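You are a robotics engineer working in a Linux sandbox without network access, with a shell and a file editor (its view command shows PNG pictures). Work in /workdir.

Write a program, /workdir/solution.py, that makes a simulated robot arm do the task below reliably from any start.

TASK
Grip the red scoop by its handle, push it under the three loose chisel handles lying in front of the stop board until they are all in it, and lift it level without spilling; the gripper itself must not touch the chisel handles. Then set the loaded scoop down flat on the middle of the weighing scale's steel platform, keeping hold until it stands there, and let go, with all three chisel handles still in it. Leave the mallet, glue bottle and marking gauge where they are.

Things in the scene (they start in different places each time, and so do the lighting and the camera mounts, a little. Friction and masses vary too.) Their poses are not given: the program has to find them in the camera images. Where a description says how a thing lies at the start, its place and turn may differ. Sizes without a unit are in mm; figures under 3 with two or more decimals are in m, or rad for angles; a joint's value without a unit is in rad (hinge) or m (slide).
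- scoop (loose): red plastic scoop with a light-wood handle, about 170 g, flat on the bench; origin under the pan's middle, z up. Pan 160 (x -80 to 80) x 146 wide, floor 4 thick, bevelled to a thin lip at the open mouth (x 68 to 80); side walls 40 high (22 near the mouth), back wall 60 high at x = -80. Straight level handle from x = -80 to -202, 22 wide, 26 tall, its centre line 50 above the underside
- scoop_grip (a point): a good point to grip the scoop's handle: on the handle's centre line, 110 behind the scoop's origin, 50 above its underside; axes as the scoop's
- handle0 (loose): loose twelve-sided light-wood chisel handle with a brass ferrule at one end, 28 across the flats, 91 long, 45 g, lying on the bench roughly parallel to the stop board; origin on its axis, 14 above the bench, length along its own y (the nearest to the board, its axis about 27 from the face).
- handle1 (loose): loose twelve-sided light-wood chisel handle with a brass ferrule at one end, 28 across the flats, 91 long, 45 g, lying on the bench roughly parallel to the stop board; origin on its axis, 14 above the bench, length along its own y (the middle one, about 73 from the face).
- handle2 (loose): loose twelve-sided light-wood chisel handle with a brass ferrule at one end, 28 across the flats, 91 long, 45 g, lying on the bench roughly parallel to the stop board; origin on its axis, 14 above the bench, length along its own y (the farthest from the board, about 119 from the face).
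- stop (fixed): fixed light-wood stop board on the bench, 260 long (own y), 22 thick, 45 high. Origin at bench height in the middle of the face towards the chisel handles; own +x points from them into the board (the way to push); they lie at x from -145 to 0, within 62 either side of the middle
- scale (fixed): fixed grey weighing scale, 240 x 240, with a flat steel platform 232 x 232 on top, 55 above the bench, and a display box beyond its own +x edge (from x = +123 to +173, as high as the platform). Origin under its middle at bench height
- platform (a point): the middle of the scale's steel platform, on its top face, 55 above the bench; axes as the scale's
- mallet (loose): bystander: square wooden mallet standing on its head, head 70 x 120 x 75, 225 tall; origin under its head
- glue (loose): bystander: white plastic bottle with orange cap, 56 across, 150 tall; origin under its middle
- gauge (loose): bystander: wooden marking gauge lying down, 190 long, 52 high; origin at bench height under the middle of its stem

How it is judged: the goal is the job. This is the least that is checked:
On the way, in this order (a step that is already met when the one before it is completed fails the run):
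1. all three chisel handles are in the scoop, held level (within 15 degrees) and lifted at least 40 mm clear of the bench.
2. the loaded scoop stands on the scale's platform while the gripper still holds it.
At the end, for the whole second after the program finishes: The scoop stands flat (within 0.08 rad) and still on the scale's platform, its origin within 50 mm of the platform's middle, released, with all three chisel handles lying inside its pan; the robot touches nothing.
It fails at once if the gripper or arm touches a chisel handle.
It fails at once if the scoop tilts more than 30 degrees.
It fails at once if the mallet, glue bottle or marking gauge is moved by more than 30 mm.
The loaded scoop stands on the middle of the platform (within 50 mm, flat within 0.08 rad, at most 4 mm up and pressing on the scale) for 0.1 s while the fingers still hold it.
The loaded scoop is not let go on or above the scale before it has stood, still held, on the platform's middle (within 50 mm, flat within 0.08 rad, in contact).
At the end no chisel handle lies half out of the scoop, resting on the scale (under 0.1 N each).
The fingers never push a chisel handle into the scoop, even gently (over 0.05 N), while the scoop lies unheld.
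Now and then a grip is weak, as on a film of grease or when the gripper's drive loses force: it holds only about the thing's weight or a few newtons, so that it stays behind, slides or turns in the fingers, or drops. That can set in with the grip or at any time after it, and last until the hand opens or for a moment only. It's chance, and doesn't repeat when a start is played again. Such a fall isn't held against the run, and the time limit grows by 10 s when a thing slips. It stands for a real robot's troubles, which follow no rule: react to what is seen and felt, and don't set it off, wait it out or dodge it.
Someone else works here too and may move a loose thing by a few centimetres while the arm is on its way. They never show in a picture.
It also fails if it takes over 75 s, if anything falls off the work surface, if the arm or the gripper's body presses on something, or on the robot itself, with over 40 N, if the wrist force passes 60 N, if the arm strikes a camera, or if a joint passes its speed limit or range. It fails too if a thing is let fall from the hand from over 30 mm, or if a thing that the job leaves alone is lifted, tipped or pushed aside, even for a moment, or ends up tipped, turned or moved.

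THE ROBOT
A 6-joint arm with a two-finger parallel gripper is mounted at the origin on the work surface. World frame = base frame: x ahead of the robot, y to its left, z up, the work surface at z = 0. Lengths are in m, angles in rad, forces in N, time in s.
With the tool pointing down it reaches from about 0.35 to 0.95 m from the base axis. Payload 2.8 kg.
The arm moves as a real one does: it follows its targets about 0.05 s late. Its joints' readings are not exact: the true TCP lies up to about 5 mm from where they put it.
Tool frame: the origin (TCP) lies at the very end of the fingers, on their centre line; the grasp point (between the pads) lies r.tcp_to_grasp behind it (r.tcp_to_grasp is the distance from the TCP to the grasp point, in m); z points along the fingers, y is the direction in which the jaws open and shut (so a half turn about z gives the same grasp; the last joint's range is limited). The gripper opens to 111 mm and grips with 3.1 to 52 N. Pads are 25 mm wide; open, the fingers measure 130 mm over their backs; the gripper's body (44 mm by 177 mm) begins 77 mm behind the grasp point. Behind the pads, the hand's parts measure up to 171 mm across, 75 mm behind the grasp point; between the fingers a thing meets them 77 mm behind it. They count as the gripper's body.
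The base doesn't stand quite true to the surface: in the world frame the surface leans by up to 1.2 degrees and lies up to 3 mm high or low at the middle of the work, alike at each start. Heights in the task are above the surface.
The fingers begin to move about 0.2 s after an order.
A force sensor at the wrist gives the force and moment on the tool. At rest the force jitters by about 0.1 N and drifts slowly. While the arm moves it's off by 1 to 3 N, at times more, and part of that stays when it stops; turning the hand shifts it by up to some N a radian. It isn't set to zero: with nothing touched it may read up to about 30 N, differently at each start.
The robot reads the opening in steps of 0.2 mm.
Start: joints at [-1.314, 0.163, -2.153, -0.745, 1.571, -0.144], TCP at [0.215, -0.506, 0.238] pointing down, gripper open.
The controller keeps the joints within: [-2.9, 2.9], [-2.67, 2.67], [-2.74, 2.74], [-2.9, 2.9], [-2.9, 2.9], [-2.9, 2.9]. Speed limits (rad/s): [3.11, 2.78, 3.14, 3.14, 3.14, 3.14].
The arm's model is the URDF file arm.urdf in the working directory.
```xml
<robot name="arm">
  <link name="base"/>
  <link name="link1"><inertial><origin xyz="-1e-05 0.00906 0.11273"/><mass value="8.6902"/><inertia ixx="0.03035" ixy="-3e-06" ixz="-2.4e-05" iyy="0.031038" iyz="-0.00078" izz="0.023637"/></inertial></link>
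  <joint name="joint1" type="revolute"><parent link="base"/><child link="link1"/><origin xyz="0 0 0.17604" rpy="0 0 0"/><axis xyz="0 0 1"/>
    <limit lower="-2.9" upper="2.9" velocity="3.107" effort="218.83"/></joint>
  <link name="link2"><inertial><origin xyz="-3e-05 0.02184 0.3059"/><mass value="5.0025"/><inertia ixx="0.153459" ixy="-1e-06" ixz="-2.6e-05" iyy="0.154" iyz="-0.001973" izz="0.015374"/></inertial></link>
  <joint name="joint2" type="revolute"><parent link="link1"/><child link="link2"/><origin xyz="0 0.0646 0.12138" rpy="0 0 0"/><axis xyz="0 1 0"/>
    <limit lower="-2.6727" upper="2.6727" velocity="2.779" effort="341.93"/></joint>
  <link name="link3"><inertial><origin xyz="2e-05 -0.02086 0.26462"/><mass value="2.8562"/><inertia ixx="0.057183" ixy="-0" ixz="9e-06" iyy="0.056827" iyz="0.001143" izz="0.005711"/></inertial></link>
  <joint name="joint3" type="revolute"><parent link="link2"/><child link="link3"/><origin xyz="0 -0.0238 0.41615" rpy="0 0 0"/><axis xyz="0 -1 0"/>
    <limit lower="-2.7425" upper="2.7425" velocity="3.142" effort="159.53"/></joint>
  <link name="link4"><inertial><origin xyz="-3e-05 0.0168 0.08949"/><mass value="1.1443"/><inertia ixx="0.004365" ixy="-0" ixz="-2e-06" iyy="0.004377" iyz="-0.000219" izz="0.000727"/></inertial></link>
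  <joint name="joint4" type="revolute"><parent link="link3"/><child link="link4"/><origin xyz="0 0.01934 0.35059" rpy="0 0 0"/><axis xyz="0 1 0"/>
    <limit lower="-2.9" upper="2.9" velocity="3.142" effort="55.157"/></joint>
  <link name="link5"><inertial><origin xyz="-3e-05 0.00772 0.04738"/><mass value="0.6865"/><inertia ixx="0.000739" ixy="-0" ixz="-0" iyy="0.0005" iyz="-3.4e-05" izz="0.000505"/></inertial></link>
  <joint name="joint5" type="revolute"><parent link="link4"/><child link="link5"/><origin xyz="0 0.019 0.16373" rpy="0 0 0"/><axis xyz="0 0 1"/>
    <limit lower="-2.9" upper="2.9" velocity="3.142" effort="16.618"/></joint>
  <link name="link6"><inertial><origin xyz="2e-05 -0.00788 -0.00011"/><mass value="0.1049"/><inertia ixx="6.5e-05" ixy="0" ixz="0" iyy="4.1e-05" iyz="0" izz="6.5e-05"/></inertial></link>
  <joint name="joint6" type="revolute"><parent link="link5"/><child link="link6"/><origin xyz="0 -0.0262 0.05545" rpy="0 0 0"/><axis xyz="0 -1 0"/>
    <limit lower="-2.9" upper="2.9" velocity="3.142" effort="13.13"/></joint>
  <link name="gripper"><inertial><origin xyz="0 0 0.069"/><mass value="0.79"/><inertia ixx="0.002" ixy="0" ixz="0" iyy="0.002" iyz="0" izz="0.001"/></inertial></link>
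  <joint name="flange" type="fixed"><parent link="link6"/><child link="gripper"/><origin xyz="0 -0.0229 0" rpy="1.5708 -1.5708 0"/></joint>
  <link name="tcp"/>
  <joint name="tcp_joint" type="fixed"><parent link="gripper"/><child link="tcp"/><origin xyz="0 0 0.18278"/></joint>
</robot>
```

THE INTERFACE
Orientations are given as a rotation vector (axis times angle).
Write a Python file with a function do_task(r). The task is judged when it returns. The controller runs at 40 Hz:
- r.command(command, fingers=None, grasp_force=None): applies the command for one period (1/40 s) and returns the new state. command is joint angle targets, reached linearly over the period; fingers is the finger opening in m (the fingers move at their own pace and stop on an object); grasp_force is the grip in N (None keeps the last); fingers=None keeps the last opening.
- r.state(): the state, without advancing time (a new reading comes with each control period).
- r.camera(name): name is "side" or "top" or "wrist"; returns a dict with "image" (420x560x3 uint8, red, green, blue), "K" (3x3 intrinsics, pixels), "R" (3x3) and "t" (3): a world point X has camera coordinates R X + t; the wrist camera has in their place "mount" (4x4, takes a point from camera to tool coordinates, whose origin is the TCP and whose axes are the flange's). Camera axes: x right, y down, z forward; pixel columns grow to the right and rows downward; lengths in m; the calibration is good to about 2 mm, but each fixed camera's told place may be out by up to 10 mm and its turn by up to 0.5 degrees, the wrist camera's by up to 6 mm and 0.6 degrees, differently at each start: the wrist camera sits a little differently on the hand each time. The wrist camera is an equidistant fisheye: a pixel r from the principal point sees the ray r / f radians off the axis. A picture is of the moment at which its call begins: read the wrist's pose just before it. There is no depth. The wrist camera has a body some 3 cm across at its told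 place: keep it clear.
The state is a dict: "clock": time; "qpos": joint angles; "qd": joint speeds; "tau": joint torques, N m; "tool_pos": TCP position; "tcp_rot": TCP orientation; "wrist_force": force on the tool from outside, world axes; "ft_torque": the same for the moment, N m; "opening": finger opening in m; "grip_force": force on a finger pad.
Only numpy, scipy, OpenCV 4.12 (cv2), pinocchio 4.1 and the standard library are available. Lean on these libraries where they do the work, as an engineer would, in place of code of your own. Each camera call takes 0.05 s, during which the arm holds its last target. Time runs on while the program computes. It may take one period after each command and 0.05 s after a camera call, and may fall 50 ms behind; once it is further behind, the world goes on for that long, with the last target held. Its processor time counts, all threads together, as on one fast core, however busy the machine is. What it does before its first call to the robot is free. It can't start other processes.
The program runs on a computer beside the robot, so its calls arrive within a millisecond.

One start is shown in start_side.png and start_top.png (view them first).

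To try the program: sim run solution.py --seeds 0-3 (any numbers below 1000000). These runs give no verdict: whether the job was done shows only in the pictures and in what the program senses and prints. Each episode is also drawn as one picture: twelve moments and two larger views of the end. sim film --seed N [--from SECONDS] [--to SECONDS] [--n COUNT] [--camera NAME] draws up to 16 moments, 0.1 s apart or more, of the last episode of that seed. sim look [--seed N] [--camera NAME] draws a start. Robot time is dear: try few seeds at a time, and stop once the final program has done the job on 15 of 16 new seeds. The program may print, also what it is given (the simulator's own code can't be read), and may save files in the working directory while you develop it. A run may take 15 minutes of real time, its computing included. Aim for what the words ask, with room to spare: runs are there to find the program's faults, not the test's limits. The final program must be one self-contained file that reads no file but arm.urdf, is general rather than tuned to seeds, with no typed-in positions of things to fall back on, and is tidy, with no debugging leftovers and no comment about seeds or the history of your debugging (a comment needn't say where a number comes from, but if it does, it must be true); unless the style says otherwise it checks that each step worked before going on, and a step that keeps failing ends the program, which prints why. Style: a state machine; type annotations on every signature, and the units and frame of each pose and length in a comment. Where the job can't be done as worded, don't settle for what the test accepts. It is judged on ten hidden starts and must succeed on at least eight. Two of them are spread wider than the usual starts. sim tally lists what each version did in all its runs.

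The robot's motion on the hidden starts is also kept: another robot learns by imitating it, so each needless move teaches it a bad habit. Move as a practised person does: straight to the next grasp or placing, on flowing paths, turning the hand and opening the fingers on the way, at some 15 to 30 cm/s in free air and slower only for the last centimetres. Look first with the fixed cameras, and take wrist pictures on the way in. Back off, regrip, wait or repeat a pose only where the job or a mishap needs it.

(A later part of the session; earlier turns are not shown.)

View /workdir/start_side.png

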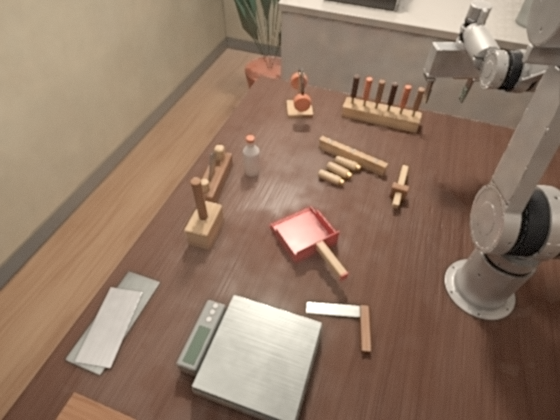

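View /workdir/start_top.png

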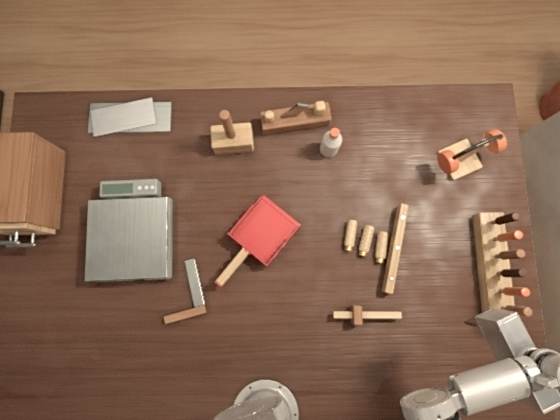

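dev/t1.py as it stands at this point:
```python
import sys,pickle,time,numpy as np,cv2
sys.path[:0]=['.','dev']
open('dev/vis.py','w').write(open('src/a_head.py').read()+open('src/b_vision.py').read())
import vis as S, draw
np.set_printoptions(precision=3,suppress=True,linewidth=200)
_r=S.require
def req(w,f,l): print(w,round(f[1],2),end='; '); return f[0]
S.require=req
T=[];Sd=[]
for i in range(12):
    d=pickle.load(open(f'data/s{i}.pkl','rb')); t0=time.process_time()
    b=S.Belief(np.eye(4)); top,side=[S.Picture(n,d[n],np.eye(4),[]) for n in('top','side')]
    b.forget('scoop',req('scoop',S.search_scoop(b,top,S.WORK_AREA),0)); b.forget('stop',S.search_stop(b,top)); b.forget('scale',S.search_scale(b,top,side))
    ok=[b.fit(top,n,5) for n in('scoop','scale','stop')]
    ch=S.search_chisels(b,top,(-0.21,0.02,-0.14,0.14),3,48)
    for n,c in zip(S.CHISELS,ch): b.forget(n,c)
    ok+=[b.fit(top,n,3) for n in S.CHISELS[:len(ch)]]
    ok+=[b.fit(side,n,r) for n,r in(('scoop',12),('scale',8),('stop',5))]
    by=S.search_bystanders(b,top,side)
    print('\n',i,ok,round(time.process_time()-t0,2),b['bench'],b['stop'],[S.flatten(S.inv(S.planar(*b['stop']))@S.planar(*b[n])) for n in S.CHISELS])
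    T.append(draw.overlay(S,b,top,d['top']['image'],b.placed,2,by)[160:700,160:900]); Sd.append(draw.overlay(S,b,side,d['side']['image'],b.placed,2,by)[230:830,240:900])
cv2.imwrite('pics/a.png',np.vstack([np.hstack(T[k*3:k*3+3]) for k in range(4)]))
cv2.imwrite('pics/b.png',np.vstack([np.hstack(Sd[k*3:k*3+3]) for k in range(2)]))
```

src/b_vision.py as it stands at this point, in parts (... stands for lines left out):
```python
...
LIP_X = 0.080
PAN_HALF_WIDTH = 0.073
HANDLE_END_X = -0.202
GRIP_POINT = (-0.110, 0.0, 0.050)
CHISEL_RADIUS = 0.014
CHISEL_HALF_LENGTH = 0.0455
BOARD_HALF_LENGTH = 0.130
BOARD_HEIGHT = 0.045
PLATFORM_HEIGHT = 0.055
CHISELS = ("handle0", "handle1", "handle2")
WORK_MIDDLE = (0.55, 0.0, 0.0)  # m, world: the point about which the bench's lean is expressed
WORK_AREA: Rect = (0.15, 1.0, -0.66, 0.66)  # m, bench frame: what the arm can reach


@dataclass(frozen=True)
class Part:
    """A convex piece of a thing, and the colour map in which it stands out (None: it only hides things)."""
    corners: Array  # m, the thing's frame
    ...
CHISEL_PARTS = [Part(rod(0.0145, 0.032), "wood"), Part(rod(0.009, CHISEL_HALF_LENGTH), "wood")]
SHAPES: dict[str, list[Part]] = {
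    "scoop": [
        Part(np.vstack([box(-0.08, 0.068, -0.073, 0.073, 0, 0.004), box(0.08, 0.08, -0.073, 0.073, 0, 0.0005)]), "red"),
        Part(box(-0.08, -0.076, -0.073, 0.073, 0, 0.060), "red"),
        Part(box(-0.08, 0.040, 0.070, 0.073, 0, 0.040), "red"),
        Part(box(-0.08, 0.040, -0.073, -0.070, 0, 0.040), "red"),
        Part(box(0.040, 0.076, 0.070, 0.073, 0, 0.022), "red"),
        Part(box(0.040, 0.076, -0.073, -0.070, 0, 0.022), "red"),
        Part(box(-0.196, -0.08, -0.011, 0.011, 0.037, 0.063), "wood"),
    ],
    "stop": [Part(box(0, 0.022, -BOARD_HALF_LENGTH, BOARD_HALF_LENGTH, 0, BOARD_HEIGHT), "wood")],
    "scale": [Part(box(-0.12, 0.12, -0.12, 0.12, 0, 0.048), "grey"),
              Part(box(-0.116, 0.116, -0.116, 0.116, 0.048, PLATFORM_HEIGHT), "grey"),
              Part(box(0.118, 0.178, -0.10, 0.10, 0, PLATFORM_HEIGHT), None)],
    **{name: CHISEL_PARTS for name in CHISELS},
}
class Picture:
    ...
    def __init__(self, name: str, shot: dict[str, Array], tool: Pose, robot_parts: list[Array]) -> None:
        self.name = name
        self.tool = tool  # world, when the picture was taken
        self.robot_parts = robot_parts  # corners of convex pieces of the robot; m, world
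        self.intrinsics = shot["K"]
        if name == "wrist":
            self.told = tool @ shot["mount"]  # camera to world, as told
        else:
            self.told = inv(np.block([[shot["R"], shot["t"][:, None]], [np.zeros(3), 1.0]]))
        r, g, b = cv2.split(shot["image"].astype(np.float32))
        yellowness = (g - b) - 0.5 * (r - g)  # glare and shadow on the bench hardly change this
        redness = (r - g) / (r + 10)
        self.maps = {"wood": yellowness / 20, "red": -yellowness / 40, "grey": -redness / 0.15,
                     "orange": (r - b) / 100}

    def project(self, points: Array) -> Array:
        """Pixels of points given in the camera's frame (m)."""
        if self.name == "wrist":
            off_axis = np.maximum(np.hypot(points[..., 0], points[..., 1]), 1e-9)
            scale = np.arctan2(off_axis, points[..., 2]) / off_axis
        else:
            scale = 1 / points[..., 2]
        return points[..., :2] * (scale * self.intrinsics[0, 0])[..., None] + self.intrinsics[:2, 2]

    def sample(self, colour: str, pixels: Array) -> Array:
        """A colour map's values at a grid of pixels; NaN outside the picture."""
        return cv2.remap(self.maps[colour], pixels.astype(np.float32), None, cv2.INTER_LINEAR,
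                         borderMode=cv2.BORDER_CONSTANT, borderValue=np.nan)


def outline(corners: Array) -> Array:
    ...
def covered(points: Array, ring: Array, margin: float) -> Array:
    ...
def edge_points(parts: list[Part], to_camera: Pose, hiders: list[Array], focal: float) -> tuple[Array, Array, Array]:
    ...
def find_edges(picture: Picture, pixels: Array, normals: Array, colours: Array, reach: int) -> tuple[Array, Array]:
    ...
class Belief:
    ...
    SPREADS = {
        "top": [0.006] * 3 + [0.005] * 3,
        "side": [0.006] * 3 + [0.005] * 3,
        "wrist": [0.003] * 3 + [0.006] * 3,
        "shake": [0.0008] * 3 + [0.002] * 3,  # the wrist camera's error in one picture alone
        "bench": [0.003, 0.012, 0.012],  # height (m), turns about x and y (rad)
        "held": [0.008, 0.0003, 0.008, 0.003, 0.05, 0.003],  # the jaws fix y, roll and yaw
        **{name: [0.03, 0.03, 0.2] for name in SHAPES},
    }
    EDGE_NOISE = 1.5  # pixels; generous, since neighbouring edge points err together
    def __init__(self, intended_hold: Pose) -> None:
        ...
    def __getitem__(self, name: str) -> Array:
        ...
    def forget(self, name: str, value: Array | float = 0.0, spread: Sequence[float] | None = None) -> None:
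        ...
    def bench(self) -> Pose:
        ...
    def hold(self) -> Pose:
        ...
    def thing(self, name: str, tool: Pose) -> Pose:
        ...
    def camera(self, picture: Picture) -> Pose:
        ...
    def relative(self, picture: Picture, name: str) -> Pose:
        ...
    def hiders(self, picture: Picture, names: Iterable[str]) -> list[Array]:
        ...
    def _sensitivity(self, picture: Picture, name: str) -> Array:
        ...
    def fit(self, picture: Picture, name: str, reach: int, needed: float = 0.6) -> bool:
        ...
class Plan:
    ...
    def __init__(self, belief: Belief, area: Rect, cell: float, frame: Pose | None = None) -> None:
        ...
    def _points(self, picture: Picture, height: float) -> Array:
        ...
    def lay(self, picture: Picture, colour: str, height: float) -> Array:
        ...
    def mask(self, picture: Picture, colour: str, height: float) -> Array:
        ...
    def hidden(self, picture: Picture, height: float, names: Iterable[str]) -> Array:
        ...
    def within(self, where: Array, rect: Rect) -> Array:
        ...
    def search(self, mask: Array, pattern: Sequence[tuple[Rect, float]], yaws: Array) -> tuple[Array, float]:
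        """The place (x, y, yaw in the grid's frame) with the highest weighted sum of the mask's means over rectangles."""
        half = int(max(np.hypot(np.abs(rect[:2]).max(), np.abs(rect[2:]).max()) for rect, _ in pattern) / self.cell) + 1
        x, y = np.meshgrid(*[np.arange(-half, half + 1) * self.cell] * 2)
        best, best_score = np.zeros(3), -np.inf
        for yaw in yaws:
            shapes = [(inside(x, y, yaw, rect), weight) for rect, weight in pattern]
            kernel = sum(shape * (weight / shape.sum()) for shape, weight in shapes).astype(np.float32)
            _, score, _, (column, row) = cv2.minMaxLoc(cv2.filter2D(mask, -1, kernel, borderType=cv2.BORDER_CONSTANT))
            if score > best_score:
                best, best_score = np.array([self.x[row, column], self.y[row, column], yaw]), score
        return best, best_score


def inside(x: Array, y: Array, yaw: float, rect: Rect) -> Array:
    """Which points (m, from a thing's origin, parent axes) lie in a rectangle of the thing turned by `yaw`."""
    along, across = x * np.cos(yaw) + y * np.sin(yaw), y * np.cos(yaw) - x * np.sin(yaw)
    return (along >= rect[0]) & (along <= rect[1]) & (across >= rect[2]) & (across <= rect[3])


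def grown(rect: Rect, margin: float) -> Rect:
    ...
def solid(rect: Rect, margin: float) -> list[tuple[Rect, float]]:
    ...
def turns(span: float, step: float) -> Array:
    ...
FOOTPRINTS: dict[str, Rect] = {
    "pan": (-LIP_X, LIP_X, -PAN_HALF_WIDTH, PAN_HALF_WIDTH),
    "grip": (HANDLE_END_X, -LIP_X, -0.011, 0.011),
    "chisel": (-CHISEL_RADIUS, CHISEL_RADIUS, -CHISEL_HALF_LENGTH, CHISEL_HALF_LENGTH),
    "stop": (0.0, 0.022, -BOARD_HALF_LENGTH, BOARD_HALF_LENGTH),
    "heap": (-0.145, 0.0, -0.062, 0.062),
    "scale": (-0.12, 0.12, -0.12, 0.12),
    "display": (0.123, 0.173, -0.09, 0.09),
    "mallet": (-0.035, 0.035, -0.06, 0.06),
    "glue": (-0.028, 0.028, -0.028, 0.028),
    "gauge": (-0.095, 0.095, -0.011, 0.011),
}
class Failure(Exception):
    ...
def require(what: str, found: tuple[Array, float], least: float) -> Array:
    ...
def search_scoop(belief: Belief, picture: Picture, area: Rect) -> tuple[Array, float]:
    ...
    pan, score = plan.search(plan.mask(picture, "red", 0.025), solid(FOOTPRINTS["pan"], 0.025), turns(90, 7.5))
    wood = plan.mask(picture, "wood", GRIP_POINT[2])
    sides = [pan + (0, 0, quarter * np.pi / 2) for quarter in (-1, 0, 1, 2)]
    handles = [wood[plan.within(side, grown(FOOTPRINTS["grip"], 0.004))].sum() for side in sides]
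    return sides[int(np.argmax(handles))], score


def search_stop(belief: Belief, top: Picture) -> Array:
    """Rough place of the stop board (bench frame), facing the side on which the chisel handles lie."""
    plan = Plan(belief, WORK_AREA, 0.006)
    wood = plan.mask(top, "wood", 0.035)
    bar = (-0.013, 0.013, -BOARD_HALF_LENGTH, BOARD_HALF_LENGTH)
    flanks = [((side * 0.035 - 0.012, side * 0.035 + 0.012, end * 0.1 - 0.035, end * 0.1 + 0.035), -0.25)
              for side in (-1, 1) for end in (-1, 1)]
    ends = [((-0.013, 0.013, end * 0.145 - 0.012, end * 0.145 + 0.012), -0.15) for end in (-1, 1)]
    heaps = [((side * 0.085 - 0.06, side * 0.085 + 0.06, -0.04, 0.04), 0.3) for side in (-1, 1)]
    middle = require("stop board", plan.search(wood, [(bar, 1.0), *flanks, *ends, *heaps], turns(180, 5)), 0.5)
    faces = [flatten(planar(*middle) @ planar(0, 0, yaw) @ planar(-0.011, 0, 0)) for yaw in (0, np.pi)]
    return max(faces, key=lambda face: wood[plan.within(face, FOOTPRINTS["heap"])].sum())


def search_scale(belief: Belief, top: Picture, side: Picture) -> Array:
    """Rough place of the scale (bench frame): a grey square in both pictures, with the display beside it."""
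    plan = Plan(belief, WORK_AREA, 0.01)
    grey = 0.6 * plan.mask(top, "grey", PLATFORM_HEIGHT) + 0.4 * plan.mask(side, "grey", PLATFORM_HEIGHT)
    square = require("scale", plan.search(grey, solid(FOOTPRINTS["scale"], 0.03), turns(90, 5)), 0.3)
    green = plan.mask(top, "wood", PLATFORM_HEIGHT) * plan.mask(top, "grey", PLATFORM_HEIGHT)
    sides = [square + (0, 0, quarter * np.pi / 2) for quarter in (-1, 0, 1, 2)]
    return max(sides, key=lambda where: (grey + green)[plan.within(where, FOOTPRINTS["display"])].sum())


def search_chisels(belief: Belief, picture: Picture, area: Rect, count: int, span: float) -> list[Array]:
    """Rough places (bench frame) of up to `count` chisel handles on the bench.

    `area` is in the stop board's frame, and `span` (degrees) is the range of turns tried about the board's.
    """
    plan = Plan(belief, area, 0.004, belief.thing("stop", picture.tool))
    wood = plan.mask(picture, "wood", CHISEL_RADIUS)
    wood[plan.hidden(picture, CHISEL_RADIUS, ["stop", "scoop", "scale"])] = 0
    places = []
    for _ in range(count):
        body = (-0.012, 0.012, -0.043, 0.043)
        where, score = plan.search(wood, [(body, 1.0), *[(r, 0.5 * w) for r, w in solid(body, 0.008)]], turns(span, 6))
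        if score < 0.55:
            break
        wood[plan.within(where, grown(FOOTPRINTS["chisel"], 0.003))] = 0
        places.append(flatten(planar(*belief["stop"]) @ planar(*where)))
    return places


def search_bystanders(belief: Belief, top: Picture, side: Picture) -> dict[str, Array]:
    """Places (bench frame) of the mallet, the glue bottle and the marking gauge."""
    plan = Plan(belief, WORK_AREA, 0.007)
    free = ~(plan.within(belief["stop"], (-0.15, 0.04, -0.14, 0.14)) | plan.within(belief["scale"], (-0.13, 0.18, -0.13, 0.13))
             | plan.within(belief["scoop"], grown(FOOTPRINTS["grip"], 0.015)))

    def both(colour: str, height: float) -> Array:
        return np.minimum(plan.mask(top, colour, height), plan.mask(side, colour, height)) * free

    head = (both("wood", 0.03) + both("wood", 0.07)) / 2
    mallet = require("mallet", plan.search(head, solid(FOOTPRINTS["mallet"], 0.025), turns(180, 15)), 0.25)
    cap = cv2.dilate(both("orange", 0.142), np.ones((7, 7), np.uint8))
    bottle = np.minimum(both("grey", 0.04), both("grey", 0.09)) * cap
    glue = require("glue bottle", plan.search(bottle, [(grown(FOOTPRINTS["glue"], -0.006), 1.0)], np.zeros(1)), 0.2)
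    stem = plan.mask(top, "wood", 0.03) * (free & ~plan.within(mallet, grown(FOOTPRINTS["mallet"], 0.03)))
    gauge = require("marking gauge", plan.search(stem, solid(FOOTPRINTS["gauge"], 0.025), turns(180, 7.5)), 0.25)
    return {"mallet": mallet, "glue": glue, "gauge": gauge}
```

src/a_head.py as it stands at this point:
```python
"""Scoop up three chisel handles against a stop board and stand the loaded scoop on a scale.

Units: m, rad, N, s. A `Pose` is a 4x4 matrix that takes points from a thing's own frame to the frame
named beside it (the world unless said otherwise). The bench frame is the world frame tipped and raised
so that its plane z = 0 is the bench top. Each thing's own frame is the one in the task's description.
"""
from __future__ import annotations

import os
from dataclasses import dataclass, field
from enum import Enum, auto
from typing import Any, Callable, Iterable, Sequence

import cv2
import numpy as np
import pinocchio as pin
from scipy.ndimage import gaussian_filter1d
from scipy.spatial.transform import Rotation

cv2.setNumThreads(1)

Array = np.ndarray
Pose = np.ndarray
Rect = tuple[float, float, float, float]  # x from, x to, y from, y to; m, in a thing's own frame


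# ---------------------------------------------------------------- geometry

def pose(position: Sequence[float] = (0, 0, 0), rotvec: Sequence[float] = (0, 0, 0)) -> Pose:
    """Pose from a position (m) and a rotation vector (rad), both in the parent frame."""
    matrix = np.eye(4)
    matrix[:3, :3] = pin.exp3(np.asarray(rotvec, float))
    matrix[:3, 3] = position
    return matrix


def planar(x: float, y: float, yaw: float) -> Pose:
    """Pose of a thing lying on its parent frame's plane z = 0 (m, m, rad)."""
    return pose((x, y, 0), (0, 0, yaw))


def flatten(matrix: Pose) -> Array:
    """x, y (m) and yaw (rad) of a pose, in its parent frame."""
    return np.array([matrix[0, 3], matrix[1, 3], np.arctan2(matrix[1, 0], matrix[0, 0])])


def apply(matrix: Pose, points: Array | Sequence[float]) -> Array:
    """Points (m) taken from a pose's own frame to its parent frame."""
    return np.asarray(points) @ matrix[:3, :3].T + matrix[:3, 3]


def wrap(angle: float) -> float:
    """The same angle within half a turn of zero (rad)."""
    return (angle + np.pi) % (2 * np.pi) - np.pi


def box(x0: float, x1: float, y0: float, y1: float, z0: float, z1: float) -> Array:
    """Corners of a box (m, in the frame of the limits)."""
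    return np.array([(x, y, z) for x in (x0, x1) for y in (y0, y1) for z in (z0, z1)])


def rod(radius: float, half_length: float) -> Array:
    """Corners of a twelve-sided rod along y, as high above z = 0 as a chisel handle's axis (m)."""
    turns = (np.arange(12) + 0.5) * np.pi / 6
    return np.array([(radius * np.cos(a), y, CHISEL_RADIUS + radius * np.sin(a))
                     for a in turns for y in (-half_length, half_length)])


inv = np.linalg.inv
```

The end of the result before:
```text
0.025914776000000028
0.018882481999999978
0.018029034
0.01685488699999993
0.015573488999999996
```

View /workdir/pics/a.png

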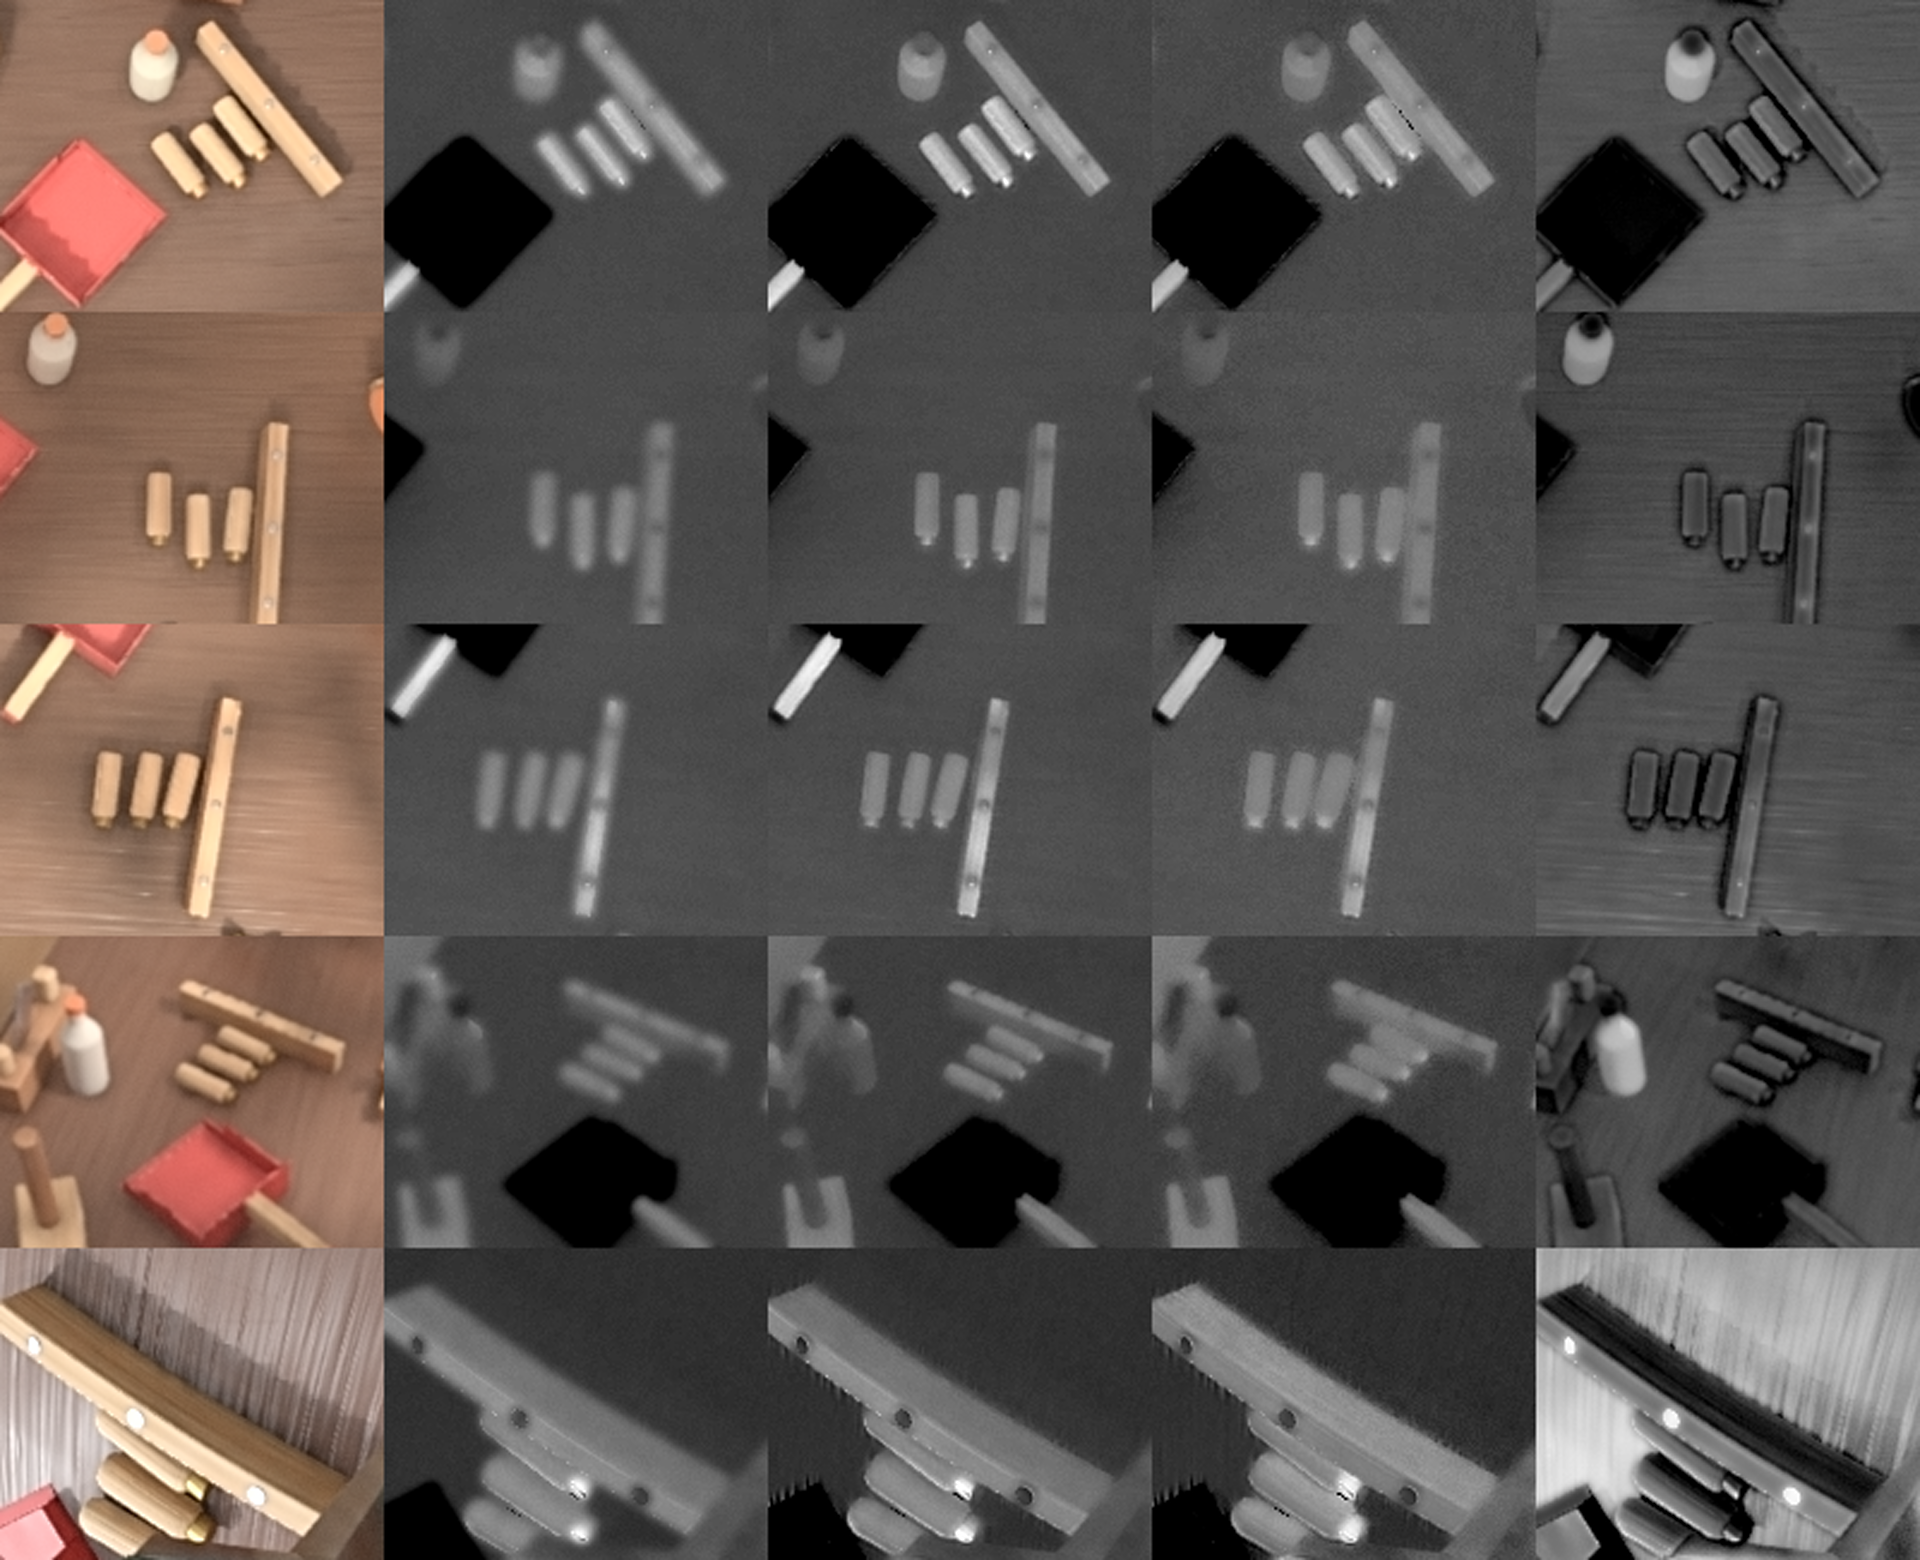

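```bash
cd /workdir; python - <<'E'
p='/workdir/src/b_vision.py'
s=open(p).read()
a=s.index("        r, g, b = cv2.split"); b=s.index("    def project")
s=s[:a]+'''        self.image = shot["image"]
        self.maps: dict[str, Array] = {}

    def _mix(self, red: float, green: float, blue: float) -> Array:
        """A weighted sum of the colour channels, with its edges sharpened in the fixed cameras' coarser pictures."""
        mixed = cv2.transform(self._channels, np.array([[red, green, blue]], np.float32))
        if self.name == "wrist":
            return mixed
        # Colour is more blurred than brightness: restore the detail by a local regression of one on the other.
        soft = cv2.GaussianBlur(self._brightness, (0, 0), 1.5)
        soft_mean, mixed_mean, product, square = (cv2.blur(a, (5, 5)) for a in (soft, mixed, soft * mixed, soft * soft))
        gain = (product - soft_mean * mixed_mean) / (square - soft_mean * soft_mean + 20)
        return mixed + cv2.blur(gain, (5, 5)) * (self._brightness - soft)

    @cached_property
    def _channels(self) -> Array:
        return self.image.astype(np.float32)

    @cached_property
    def _brightness(self) -> Array:
        return cv2.transform(self._channels, np.array([[0.299, 0.587, 0.114]], np.float32))

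    @cached_property
    def wood(self) -> Array:
        """Yellowness, which glare and shadow on the bench hardly change."""
        return self._mix(-5.0, 15.0, -10.0) / (self._brightness + 60)

    @cached_property
    def red(self) -> Array:
        return self._mix(1.0, -2.0, 1.0) / 70

    @cached_property
    def grey(self) -> Array:
        return self._mix(-4.0, 0.0, 4.0) / (self._brightness + 30)

    @cached_property
    def orange(self) -> Array:
        return self._mix(0.015, 0.0, -0.015)

'''+s[b:]
s=s.replace('''        self.maps: dict[str, Array] = {}
''','').replace("self.maps[colour]","getattr(self, colour)")
a=s.index("        half = int(max(np.hypot"); b=s.index("def inside")
s=s[:a]+'''        rows, columns = mask.shape
        size = int(np.hypot(rows, columns)) + 1
        spans = [(np.round(np.array(rect) / self.cell + 0.5).astype(int), weight) for rect, weight in pattern]
        pad = max(np.abs(span).max() for span, _ in spans)
        best, best_score = np.zeros(3), -np.inf
        for yaw in yaws:
            turn = np.array([[np.cos(yaw), -np.sin(yaw)], [np.sin(yaw), np.cos(yaw)]])
            to_grid = np.column_stack([turn, np.array([columns, rows]) / 2 - turn @ np.full(2, size / 2 + pad)])
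            turned = cv2.warpAffine(mask, to_grid, (size + 2 * pad,) * 2, flags=cv2.INTER_LINEAR | cv2.WARP_INVERSE_MAP)
            sums = cv2.integral(turned, sdepth=cv2.CV_32F)
            scores = np.zeros((size, size), np.float32)
            for (x0, x1, y0, y1), weight in spans:
                strip = sums[pad + y1:pad + y1 + size] - sums[pad + y0:pad + y0 + size]
                scores += (strip[:, pad + x1:pad + x1 + size] - strip[:, pad + x0:pad + x0 + size]) * float(
                    weight / ((x1 - x0) * (y1 - y0)))
            _, score, _, (column, row) = cv2.minMaxLoc(scores)
            if score > best_score:
                offset = to_grid @ (column + pad, row + pad, 1) * self.cell
                best, best_score = np.array([self.x[0, 0] + offset[0], self.y[0, 0] + offset[1], yaw]), score
        return best, best_score


'''+s[b:]
a=s.index("def solid"); b=s.index("def turns")
s=s[:a]+'''def solid(rect: Rect, margin: float, weight: float = 1.0) -> list[tuple[Rect, float]]:
    """Pattern that scores the mean in a rectangle less `weight` times the mean in a band (m) round it."""
    x0, x1, y0, y1 = rect
    band = [(x0 - margin, x0, y0, y1), (x1, x1 + margin, y0, y1), (x0, x1, y0 - margin, y0), (x0, x1, y1, y1 + margin)]
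    lengths = np.array([y1 - y0, y1 - y0, x1 - x0, x1 - x0])
    return [(rect, 1.0), *zip(band, -weight * lengths / lengths.sum())]


'''+s[b:]
s=s.replace("[(body, 1.0), *[(r, 0.5 * w) for r, w in solid(body, 0.008)]]","solid(body, 0.008, 0.6)").replace("if score < 0.55","if score < 0.4")
s=s.replace("(0.15, 1.0, -0.66, 0.66)","(0.1, 1.0, -0.72, 0.72)")
a=s.index("def search_stop"); b=s.index("def search_scale")
s=s[:a]+'''def search_stop(belief: Belief, top: Picture) -> Array:
    """Rough place of the stop board (bench frame): a long narrow bar with wood heaped on one side of its middle."""
    plan = Plan(belief, WORK_AREA, 0.006)
    wood = plan.mask(top, "wood", 0.03)
    bar = (-0.013, 0.013, -BOARD_HALF_LENGTH, BOARD_HALF_LENGTH)
    pattern = [*solid(bar, 0.03, 1.0), ((-0.15, 0.15, -0.04, 0.04), 0.5)]
    for _ in range(5):
        middle = require("stop board", plan.search(wood, pattern, turns(180, 5)), 0.4)
        for yaw in (0, np.pi):
            face = flatten(planar(*middle) @ planar(0, 0, yaw) @ planar(-0.009, 0, 0))
            heap, behind, *beside = (wood[plan.within(face, rect)].mean() for rect in (
                (-0.14, -0.05, -0.04, 0.04), (0.045, 0.07, -0.13, 0.13), (-0.14, -0.02, 0.085, 0.12), (-0.14, -0.02, -0.12, -0.085)))
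            if heap > 0.25 + behind + min(beside):
                return face
        wood[plan.within(middle, grown(bar, 0.03))] = 0
    raise Failure("cannot find a stop board with chisel handles in front of it")


'''+s[b:]
s=s.replace('''    stem = plan.mask(top, "wood", 0.03) * (free & ~plan.within(mallet, grown(FOOTPRINTS["mallet"], 0.03)))
    gauge = require("marking gauge", plan.search(stem, solid(FOOTPRINTS["gauge"], 0.025), turns(180, 7.5)), 0.25)
''','''    stem = plan.mask(top, "wood", 0.03) * (free & ~plan.within(mallet, grown(FOOTPRINTS["mallet"], 0.03)))
    gauge = require("marking gauge", plan.search(stem, solid(FOOTPRINTS["gauge"], 0.025, 2.0), turns(180, 7.5)), 0.2)
''')
s=s.replace("(-0.15, 0.04, -0.14, 0.14)) |","grown(FOOTPRINTS[\"stop\"], 0.012)) | plan.within(belief[\"stop\"], FOOTPRINTS[\"heap\"])\n             |")
open(p,'w').write(s)
p='/workdir/src/a_head.py'
s=open(p).read()
s=s.replace("from typing","from functools import cached_property\nfrom typing")
open(p,'w').write(s)
E
OMP_NUM_THREADS=1 python dev/t1.py
```

View /workdir/pics/a.png

```text
scoop 0.9; stop board 0.39; stop board 0.38; stop board 0.35; scale 0.65; mallet 0.31; glue bottle 0.75; marking gauge 0.61; 
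 0 [True, True, True, True, True, True, True, True, True] 0.67 [-0.002 -0.002  0.001] [ 0.529 -0.456 -1.991] [array([-0.119, -0.014, -0.094]), array([-0.027,  0.011,  0.094]), array([-0.075,  0.009, -0.115])]
scoop 0.9; stop board 0.85; scale 0.7; mallet 0.64; glue bottle 0.58; marking gauge 0.54; 
 1 [True, True, True, True, True, True, True, True, True] 0.58 [-0.001 -0.007  0.001] [ 0.668 -0.238 -0.97 ] [array([-0.12 ,  0.014, -0.008]), array([-0.074, -0.006,  0.022]), array([-0.029,  0.007, -0.031])]
scoop 0.87; stop board 0.77; scale 0.61; mallet 0.49; glue bottle 0.62; marking gauge 0.55; 
 2 [True, True, True, True, True, True, True, True, True] 0.58 [-0.001  0.001 -0.005] [ 0.584 -0.306 -1.753] [array([-0.121,  0.001,  0.006]), array([-0.077, -0.001, -0.092]), array([-0.029, -0.002, -0.05 ])]
scoop 0.91; stop board 0.79; scale 0.65; mallet 0.62; glue bottle 0.47; marking gauge 0.56; 
 3 [True, True, True, True, True, True, True, True, True] 0.57 [-0.001 -0.01  -0.001] [ 0.482 -0.29  -1.666] [array([-0.122,  0.008,  0.126]), array([-0.031,  0.004, -0.066]), array([-0.074, -0.01 ,  0.011])]
scoop 0.9; stop board 0.64; scale 0.7; mallet 0.48; glue bottle 0.74; marking gauge 0.49; 
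 4 [True, True, True, True, True, True, True, True, True] 0.54 [-0.003 -0.008  0.004] [ 0.598 -0.282 -1.859] [array([-0.121,  0.006, -0.049]), array([-0.072, -0.005, -0.019]), array([-0.028, -0.008, -0.064])]
scoop 0.84; stop board 0.76; scale 0.66; mallet 0.62; glue bottle 0.75; marking gauge 0.48; 
 5 [True, True, True, True, True, True, True, True, True] 0.46 [-0.002 -0.013  0.008] [ 0.631 -0.298 -1.658] [array([-0.029, -0.003, -0.102]), array([-0.119,  0.014,  0.105]), array([-0.075,  0.01 , -0.049])]
scoop 0.9; stop board 0.38; stop board 0.3; stop board 0.3; stop board 0.29; scale 0.67; mallet 0.33; glue bottle 0.44; marking gauge 0.47; 
 6 [True, True, True, True, True, False, True, True] 0.89 [-0.001 -0.007 -0.003] [ 0.555 -0.386 -1.67 ] [array([-0.073, -0.013,  0.069]), array([-0.026,  0.002, -0.033]), array([-0.329, -0.591,  1.67 ])]
scoop 0.88; stop board 0.85; stop board 0.81; scale 0.68; mallet 0.62; glue bottle 0.57; marking gauge 0.68; 
 7 [True, True, True, True, True, True, True, True, True] 0.79 [-0.001 -0.01   0.   ] [ 0.534 -0.377 -2.081] [array([-0.121, -0.003,  0.008]), array([-0.072,  0.003, -0.069]), array([-0.028,  0.004,  0.088])]
scoop 0.91; stop board 0.78; stop board 0.76; stop board 0.75; stop board 0.72; scale 0.63; mallet 0.47; glue bottle 0.24; marking gauge 0.68; 
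 8 [True, True, True, True, True, True, True, True, True] 1.07 [ 0.    -0.009  0.003] [ 0.447 -0.317 -1.582] [array([-0.077, -0.003, -0.094]), array([-0.027, -0.004, -0.013]), array([-0.122, -0.009, -0.029])]
scoop 0.88; stop board 0.66; scale 0.63; mallet 0.5; glue bottle 0.76; marking gauge 0.51; 
 9 [True, True, True, True, True, True, True, True, True] 0.69 [-0.003  0.003  0.004] [ 0.636 -0.294 -1.607] [array([-0.076,  0.008, -0.09 ]), array([-0.028,  0.021,  0.079]), array([-0.124,  0.007,  0.069])]
scoop 0.9; stop board 0.82; scale 0.61; mallet 0.61; glue bottle 0.67; marking gauge 0.51; 
 10 [True, True, True, True, True, True, True, True, True] 0.65 [-0.002 -0.006 -0.002] [ 0.591 -0.31  -1.623] [array([-0.074,  0.015, -0.037]), array([-0.12 ,  0.009,  0.098]), array([-0.03 , -0.002,  0.058])]
scoop 0.9; stop board 0.78; stop board 0.6; scale 0.64; mallet 0.48; glue bottle 0.66; marking gauge 0.68; 
 11 [True, True, True, True, False, True, True] 0.72 [-0.001 -0.003  0.002] [ 0.43  -0.279 -1.71 ] [array([-0.031, -0.002, -0.063]), array([-0.216, -0.464,  1.71 ]), array([-0.216, -0.464,  1.71 ])]
/workdir/dev/vis.py:498: RuntimeWarning: Mean of empty slice.
  heap, behind, *beside = (wood[plan.within(face, rect)].mean() for rect in (
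numpy/_core/_methods.py:144: RuntimeWarning: invalid value encountered in divide
  ret = ret.dtype.type(ret / rcount)
```

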